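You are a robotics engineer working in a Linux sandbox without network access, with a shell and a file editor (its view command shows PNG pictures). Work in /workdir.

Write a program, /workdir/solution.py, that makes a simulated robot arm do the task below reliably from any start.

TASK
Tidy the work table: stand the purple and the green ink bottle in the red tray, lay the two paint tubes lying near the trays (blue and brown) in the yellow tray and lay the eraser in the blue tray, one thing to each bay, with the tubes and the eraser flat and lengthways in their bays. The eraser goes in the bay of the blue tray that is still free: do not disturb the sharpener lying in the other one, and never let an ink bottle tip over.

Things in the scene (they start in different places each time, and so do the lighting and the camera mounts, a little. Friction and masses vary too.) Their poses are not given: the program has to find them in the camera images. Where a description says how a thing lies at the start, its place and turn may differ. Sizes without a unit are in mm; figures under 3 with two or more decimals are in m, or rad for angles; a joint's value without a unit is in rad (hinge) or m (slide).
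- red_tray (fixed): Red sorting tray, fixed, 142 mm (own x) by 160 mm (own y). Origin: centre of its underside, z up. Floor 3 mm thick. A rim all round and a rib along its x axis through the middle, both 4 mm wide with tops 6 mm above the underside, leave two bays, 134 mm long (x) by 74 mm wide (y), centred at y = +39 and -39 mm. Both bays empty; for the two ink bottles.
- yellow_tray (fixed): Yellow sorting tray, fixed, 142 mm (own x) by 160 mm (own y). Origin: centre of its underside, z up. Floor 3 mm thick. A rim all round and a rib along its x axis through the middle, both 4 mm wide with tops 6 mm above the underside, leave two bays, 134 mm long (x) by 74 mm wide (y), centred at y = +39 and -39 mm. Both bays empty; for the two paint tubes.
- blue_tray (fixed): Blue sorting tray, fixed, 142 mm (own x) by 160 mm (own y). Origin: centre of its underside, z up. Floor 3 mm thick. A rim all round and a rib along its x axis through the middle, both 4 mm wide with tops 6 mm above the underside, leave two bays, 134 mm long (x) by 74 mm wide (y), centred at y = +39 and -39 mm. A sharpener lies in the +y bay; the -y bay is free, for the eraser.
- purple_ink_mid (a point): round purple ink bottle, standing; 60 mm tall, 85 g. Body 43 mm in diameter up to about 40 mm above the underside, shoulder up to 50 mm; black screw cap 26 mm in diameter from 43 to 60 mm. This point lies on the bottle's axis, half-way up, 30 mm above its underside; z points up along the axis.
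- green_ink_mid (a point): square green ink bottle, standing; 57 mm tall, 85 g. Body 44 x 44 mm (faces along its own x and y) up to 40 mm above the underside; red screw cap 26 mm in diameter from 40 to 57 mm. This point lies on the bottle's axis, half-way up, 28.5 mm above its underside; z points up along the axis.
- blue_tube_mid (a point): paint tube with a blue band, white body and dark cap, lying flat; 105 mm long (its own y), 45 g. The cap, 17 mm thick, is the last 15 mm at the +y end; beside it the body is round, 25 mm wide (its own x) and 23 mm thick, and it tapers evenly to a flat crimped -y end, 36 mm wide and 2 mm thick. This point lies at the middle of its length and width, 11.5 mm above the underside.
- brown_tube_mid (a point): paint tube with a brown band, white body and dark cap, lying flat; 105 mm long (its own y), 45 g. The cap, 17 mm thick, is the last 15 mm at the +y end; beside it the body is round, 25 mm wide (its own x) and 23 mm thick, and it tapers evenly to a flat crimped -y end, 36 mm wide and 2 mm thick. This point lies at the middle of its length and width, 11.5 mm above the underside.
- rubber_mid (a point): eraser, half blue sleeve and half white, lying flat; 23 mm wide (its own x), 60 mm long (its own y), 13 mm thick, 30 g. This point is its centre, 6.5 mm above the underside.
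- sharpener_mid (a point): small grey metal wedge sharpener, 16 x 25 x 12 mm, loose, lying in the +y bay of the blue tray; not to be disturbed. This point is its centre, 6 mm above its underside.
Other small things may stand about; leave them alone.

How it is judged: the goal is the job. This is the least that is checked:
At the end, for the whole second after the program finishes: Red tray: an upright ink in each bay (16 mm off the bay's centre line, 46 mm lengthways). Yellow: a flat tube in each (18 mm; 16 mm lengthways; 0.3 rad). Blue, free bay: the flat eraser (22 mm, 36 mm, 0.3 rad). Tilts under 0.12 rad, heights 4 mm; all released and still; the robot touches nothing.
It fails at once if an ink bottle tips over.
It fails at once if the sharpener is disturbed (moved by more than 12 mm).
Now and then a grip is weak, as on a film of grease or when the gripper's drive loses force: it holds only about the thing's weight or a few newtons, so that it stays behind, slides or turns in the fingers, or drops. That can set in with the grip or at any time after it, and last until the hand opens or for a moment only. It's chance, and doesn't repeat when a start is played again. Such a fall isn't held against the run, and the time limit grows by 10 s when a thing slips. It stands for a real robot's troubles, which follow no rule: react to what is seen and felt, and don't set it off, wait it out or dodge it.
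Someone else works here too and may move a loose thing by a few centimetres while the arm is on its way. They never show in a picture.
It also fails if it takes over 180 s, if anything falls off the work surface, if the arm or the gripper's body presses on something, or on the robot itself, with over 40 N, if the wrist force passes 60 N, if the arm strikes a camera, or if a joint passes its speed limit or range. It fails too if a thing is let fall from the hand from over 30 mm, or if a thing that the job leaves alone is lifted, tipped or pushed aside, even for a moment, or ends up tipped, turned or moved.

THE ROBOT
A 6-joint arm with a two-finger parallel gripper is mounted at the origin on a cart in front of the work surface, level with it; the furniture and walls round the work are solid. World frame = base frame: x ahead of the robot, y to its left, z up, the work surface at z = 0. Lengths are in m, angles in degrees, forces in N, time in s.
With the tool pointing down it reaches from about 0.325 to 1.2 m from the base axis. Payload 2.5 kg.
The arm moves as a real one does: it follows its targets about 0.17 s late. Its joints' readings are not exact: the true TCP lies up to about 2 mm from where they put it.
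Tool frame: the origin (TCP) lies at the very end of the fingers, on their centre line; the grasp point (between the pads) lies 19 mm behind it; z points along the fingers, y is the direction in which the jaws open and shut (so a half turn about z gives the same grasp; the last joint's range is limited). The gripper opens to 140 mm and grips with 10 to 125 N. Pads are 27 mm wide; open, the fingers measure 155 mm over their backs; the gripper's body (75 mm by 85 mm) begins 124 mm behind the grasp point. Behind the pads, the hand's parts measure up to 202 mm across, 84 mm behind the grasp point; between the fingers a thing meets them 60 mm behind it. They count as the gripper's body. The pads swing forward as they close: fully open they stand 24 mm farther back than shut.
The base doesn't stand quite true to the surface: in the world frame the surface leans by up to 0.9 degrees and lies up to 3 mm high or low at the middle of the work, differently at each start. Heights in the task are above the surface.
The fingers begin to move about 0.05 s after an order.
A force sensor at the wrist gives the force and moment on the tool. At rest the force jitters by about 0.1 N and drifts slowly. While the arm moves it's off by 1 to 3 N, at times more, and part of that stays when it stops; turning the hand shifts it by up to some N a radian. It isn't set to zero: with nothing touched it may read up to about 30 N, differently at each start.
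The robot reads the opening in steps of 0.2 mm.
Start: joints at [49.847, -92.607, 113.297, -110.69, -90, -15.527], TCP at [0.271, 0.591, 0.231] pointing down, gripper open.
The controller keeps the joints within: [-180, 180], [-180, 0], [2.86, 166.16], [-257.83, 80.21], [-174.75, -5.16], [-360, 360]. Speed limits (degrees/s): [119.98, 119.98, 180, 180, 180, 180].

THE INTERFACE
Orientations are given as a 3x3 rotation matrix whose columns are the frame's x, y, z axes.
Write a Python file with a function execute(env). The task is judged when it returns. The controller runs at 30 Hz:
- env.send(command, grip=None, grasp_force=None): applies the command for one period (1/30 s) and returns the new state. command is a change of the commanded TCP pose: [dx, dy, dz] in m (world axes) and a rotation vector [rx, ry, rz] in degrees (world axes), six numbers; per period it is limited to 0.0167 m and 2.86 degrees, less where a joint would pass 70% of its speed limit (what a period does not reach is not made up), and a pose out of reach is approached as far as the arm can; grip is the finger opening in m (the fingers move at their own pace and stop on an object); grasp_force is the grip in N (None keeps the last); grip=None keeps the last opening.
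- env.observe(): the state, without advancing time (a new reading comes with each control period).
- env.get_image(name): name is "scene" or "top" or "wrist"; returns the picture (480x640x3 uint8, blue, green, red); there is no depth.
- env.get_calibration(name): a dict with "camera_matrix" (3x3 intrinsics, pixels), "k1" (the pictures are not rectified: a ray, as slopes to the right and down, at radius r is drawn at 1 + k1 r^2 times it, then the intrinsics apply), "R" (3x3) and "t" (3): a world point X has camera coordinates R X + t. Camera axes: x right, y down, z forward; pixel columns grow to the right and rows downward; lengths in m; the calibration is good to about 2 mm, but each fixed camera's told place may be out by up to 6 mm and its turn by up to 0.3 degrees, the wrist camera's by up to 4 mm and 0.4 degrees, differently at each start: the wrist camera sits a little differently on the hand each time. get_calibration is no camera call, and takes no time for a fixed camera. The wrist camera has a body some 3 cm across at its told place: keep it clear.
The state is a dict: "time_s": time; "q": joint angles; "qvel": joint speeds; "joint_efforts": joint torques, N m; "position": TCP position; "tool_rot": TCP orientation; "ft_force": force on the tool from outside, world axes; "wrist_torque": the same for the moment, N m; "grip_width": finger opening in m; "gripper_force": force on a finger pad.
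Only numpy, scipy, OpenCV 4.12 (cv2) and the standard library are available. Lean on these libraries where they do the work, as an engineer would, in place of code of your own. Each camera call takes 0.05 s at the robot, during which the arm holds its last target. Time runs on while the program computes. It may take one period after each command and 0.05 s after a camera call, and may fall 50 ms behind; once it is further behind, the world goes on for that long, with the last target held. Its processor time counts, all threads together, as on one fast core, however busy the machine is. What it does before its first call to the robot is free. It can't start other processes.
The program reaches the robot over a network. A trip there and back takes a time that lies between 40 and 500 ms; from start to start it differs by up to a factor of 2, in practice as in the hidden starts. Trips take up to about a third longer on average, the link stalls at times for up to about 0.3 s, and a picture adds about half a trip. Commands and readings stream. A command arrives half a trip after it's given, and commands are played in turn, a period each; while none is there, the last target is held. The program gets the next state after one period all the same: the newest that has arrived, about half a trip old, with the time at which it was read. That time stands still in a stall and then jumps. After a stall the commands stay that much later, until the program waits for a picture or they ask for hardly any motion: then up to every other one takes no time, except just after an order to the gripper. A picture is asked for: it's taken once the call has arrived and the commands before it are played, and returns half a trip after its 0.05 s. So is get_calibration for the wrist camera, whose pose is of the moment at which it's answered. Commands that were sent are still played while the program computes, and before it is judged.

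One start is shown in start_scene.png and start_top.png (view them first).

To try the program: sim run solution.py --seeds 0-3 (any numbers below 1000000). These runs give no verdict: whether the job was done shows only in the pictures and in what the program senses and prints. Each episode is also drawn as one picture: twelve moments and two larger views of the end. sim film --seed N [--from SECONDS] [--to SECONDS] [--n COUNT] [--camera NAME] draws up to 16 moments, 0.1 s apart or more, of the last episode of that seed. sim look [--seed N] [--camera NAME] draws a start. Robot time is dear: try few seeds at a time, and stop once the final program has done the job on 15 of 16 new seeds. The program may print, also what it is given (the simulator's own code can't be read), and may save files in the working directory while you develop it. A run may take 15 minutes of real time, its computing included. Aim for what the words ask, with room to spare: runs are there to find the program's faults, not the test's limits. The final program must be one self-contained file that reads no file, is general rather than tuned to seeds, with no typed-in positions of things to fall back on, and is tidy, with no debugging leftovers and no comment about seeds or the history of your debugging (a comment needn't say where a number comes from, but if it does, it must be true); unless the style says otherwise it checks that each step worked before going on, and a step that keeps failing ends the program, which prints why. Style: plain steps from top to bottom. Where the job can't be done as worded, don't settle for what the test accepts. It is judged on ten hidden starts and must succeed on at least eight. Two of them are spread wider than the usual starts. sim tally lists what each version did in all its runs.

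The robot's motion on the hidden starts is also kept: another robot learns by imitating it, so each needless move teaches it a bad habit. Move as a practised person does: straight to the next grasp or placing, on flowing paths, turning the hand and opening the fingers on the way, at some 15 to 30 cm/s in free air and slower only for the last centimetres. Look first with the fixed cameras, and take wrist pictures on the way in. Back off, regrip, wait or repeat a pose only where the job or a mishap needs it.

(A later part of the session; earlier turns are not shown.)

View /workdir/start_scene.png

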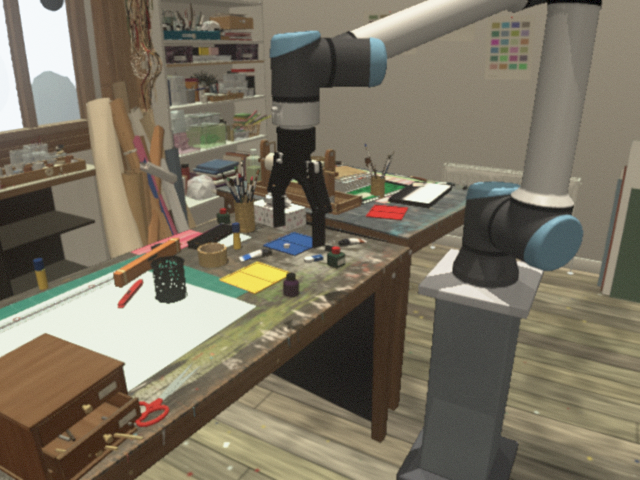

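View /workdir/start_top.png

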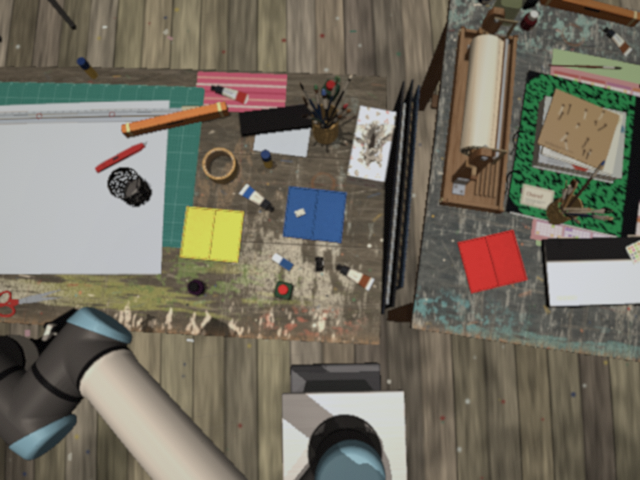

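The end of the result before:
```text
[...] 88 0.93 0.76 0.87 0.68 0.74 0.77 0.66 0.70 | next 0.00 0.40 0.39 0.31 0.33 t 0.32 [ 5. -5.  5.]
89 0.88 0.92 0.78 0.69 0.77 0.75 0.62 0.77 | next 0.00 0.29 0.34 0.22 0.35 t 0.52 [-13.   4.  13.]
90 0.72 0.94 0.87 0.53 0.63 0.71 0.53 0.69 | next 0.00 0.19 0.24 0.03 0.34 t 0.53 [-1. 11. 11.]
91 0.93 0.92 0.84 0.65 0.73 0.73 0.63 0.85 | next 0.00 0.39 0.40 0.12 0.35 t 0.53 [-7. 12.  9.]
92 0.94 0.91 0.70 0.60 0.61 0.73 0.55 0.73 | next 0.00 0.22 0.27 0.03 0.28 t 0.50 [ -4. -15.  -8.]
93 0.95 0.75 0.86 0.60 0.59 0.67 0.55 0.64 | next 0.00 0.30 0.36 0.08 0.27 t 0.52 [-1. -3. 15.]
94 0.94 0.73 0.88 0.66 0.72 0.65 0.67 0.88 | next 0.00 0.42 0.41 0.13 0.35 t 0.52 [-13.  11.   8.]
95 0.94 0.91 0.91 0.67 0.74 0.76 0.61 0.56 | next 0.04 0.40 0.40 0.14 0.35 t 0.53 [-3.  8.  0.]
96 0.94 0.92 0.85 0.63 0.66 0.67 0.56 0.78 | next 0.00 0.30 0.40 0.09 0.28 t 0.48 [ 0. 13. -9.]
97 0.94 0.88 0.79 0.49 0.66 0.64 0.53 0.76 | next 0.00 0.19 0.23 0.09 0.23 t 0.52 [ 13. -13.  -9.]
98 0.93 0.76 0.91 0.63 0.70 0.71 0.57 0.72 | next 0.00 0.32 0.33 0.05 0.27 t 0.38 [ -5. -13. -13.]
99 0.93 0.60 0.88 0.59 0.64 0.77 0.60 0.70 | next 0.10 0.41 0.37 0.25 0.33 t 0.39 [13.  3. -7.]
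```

View /workdir/m0.png

View /workdir/m1.png

View /workdir/m2.png

```bash
cd /workdir; python3 - <<'E'
import pickle,cv2,numpy as np, solution as S
np.set_printoptions(precision=3, suppress=True, linewidth=170)
res=pickle.load(open('looks/res.pkl','rb'))
A=np.array([res[n] for n in sorted(res)])
print('things',A[:,3:,:2].min((0,1)),A[:,3:,:2].max((0,1)),'trays',A[:,:3,:2].min((0,1)),A[:,:3,:2].max((0,1)))
sh=list(S.make_trays().values())+S.make_things()
out=[]
for n in res:
    P=list(res[n])+[np.array([.483,.063,0,0])]; H=[s.half for s in sh]+[np.array([.016,.015])]; N=[s.name for s in sh]+['clip']
    for i in(4,5,7):
        t=sh[i]; pts=S.turned([(s*t.width/2+s*e,t.grip_y+y) for s in(-1,1) for e in(0,) for y in(-.0135,0,.0135)],P[i][3])+P[i][:2]
        for j in range(9):
            if j!=i: out.append((round(1000*S.gap_to_box(pts,P[j],H[j]).min()),n,N[i],N[j]))
print(sorted(out)[:40])
ims=[cv2.resize(cv2.imread(f'looks/top{s}.png')[110:350,110:570],None,fx=2,fy=2,interpolation=cv2.INTER_CUBIC) for s in (70,79,6,71)]
cv2.imwrite('v.png',np.vstack([np.hstack(ims[:2]),np.hstack(ims[2:])]))
E
```

View /workdir/v.png

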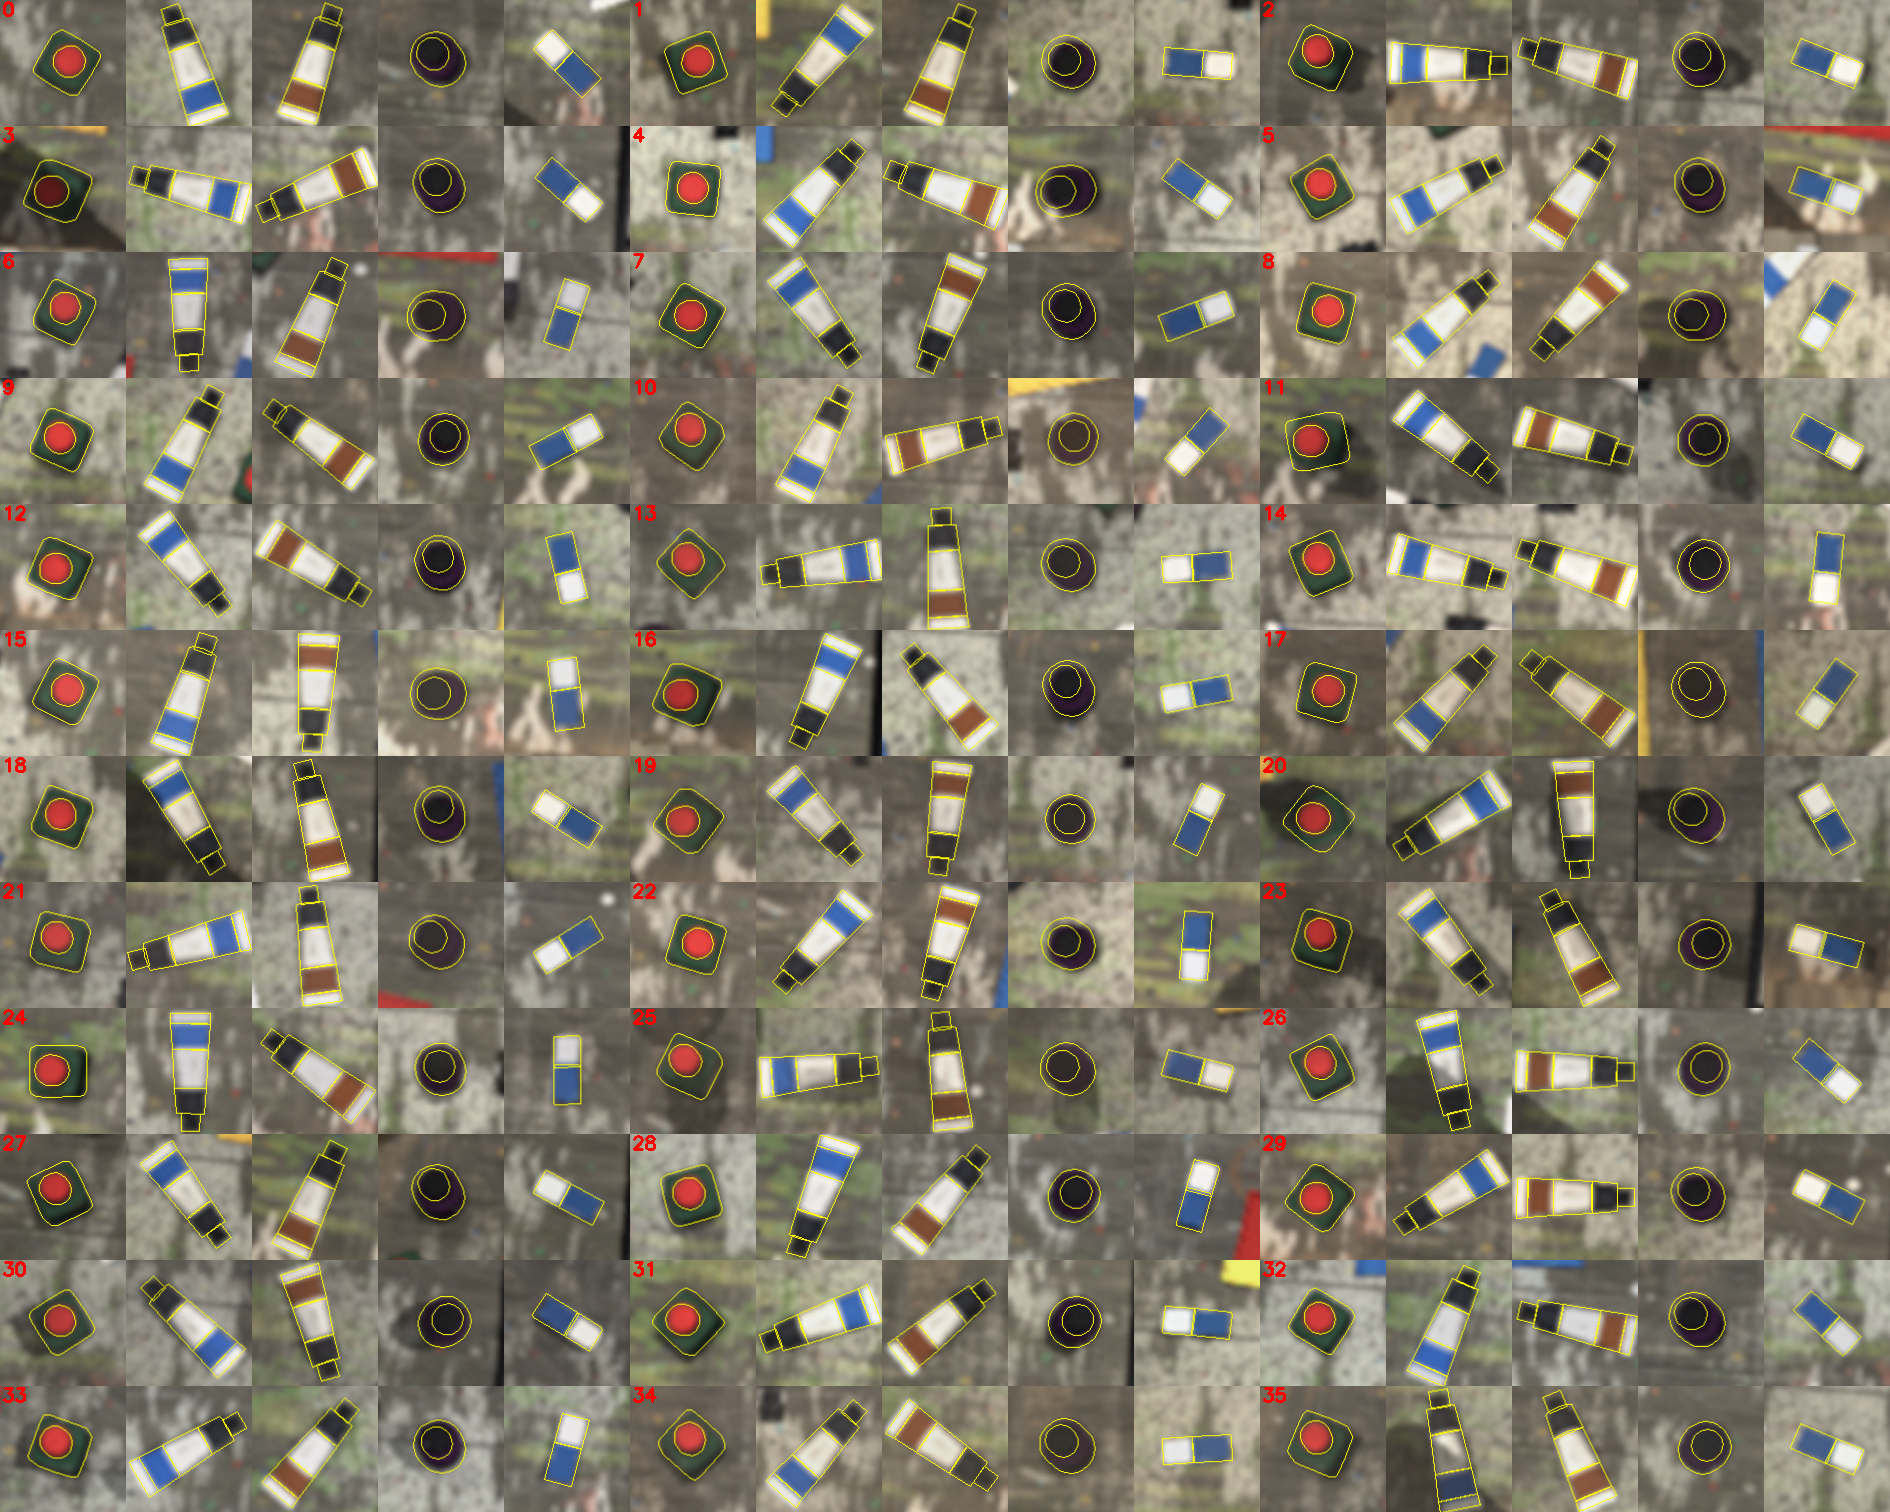

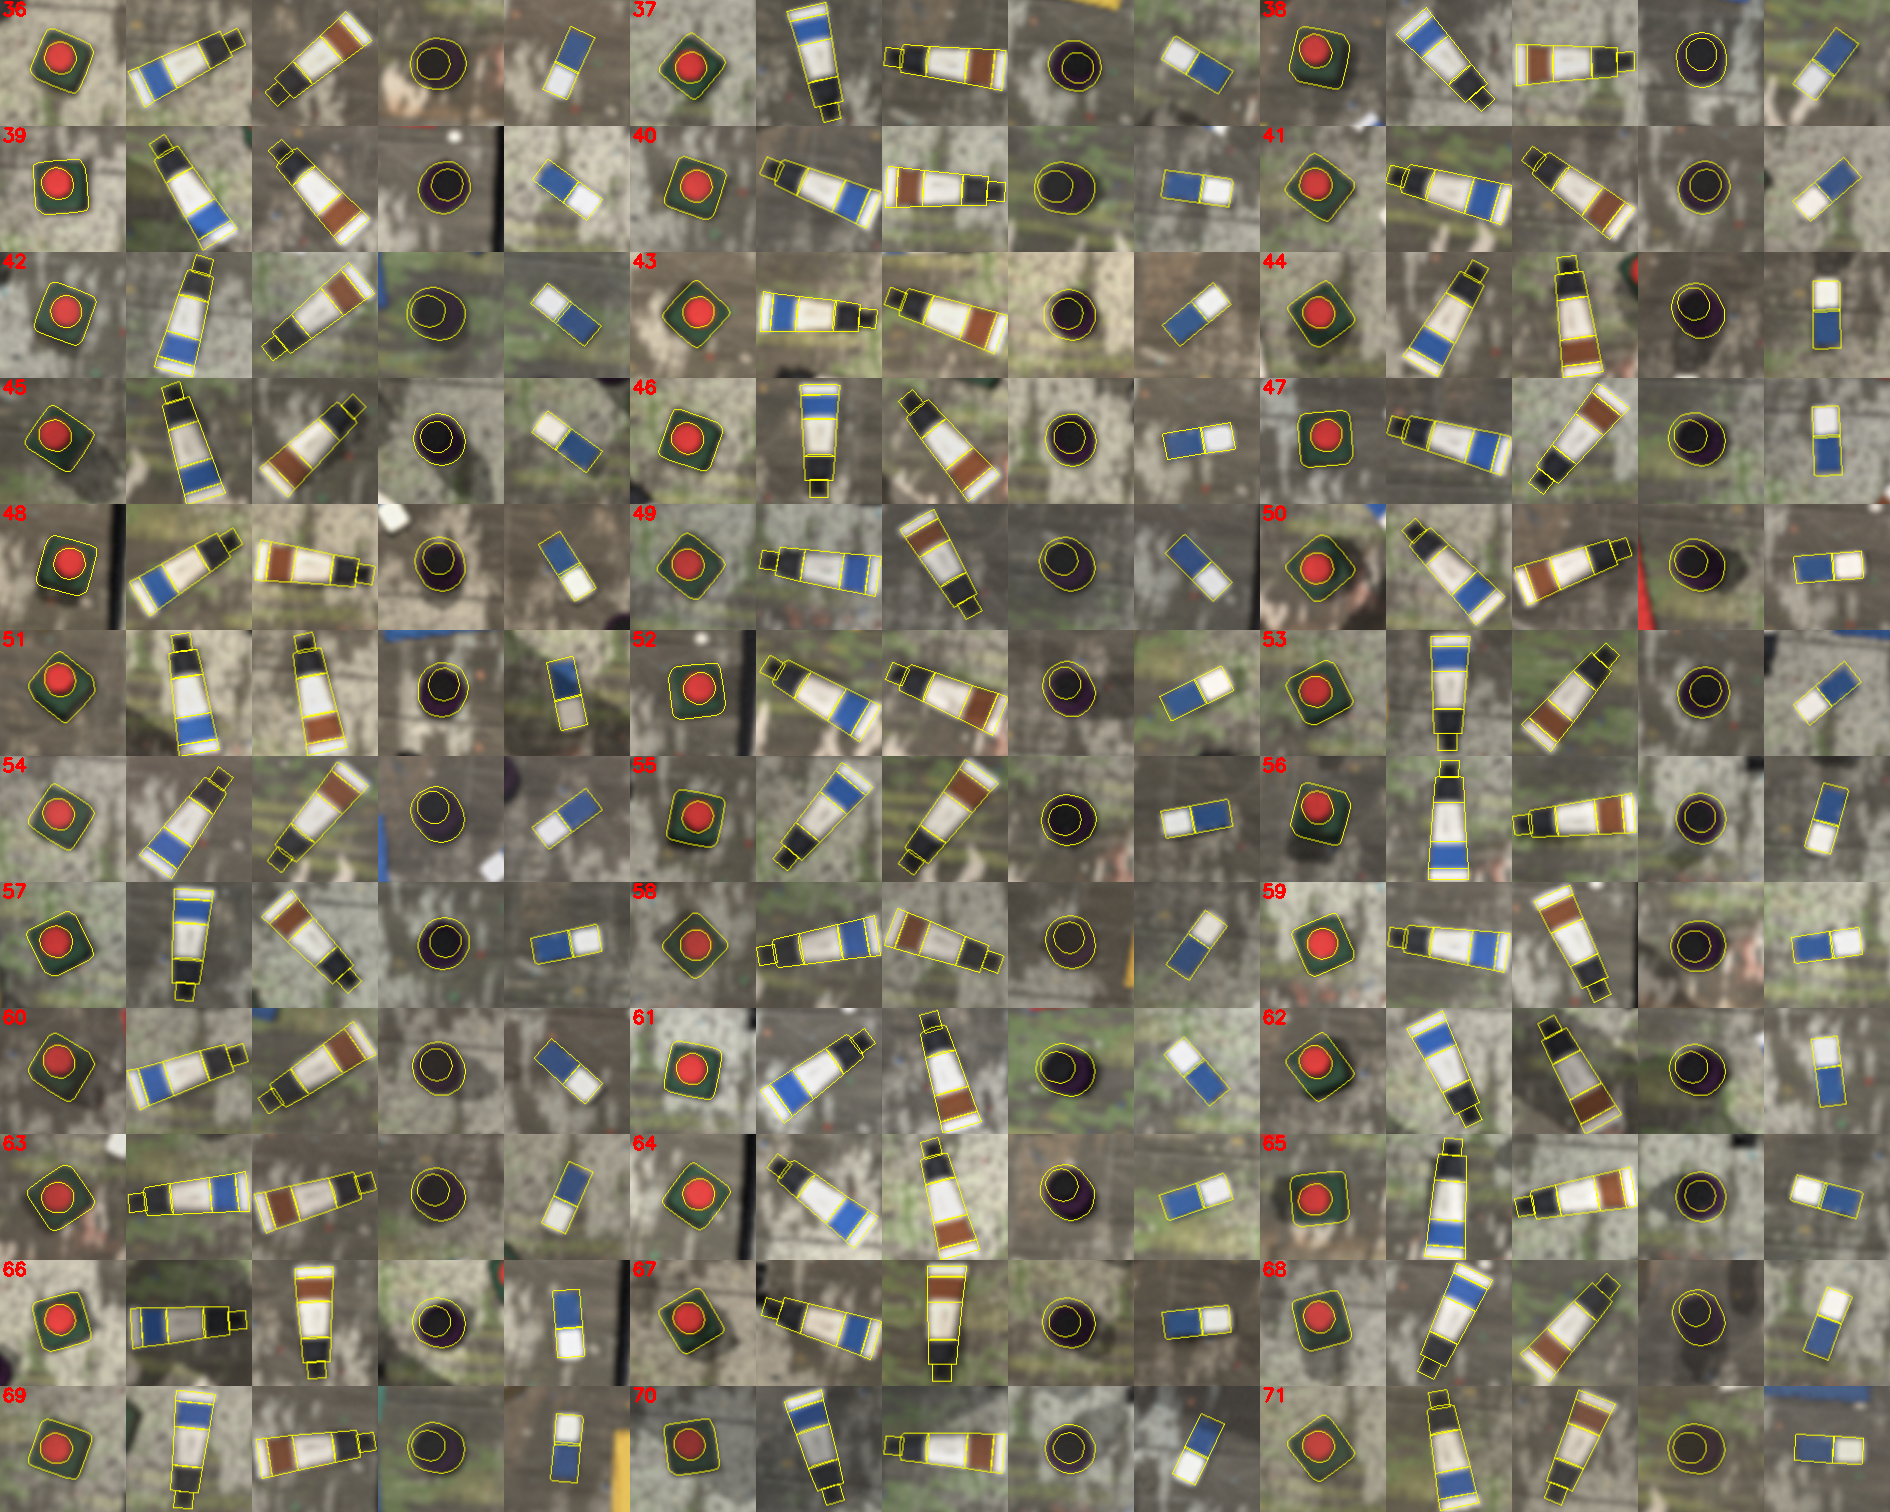

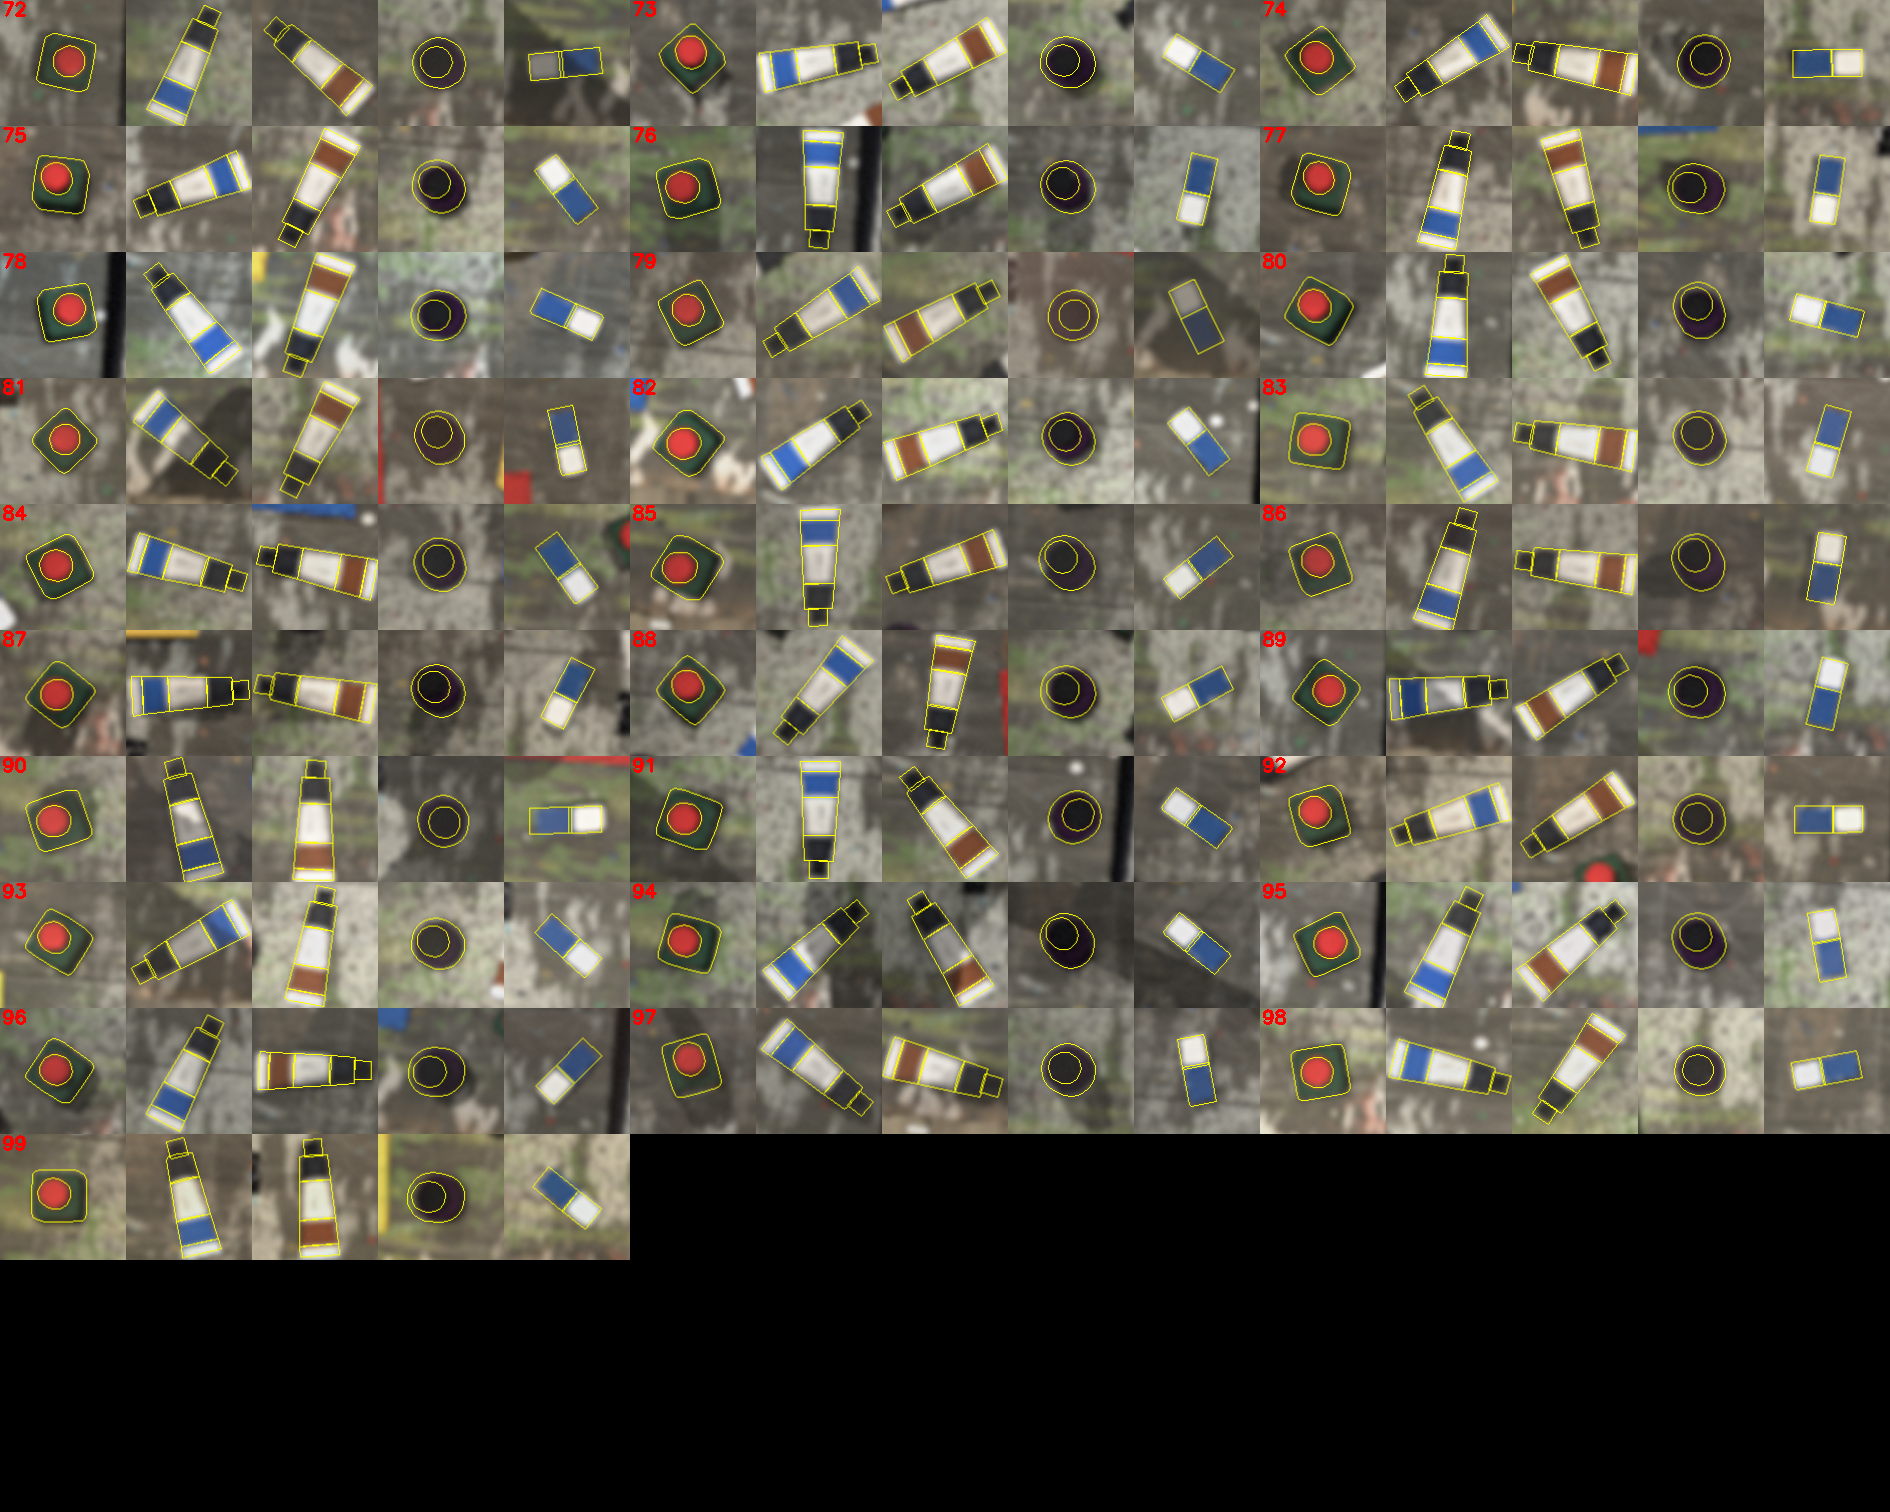

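```text
things [ 0.327 -0.077] [0.695 0.413] trays [ 0.366 -0.434] [0.704 0.525]
[(17, 14, 'blue tube', 'brown tube'), (18, 14, 'brown tube', 'blue tube'), (18, 67, 'blue tube', 'clip'), (20, 94, 'brown tube', 'clip'), (21, 6, 'eraser', 'blue tube'), (26, 52, 'eraser', 'brown tube'), (26, 87, 'eraser', 'clip'), (27, 8, 'blue tube', 'eraser'), (27, 34, 'blue tube', 'clip'), (27, 92, 'brown tube', 'green ink'), (28, 8, 'eraser', 'blue tube'), (28, 44, 'brown tube', 'green ink'), (28, 53, 'eraser', 'blue tube'), (29, 11, 'blue tube', 'brown tube'), (29, 31, 'eraser', 'yellow tray'), (29, 43, 'brown tube', 'blue tube'), (29, 46, 'brown tube', 'green ink'), (29, 54, 'eraser', 'purple ink'), (30, 26, 'blue tube', 'brown tube'), (30, 27, 'brown tube', 'blue tray'), (30, 73, 'blue tube', 'brown tube'), (30, 80, 'eraser', 'brown tube'), (30, 81, 'eraser', 'red tray'), (30, 84, 'brown tube', 'blue tray'), (30, 85, 'brown tube', 'purple ink'), (31, 5, 'blue tube', 'green ink'), (31, 23, 'brown tube', 'blue tray'), (31, 28, 'eraser', 'red tray'), (31, 32, 'brown tube', 'blue tray'), (31, 32, 'brown tube', 'clip'), (32, 6, 'blue tube', 'eraser'), (32, 33, 'brown tube', 'red tray'), (32, 43, 'blue tube', 'brown tube'), (32, 69, 'eraser', 'yellow tray'), (32, 71, 'eraser', 'blue tray'), (32, 87, 'brown tube', 'purple ink'), (32, 99, 'brown tube', 'clip'), (33, 14, 'brown tube', 'eraser'), (33, 41, 'eraser', 'green ink'), (33, 88, 'blue tube', 'purple ink')]
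```

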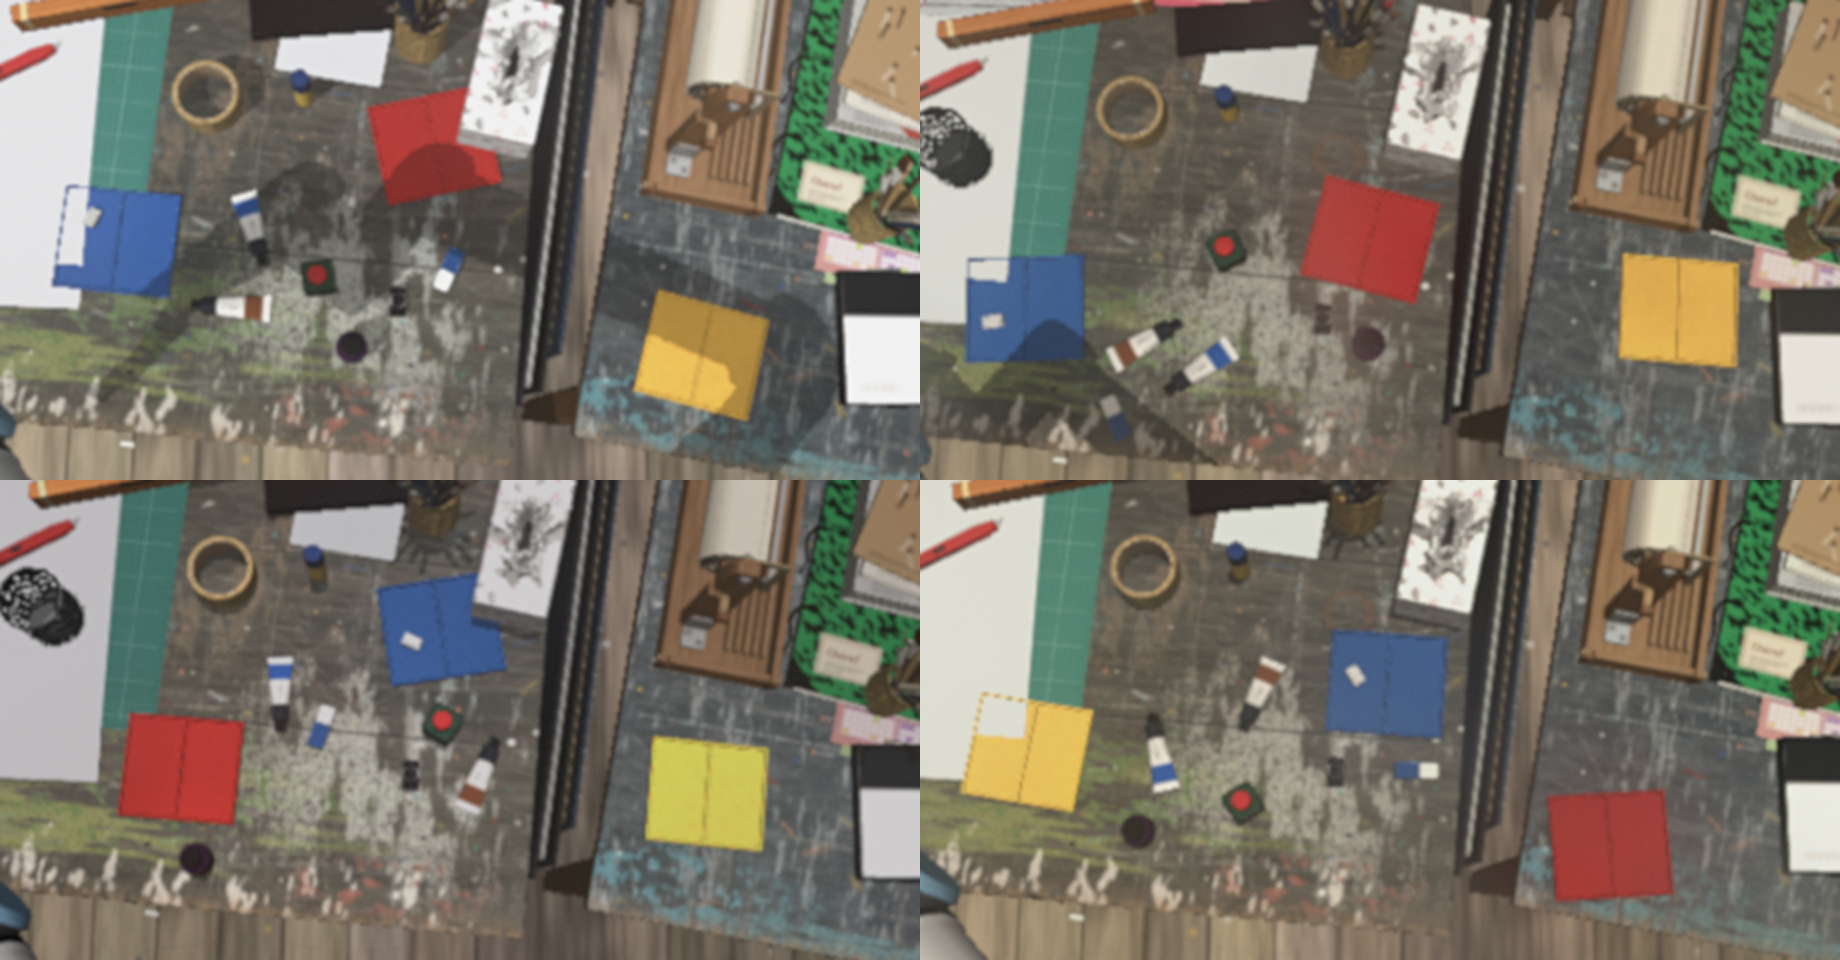

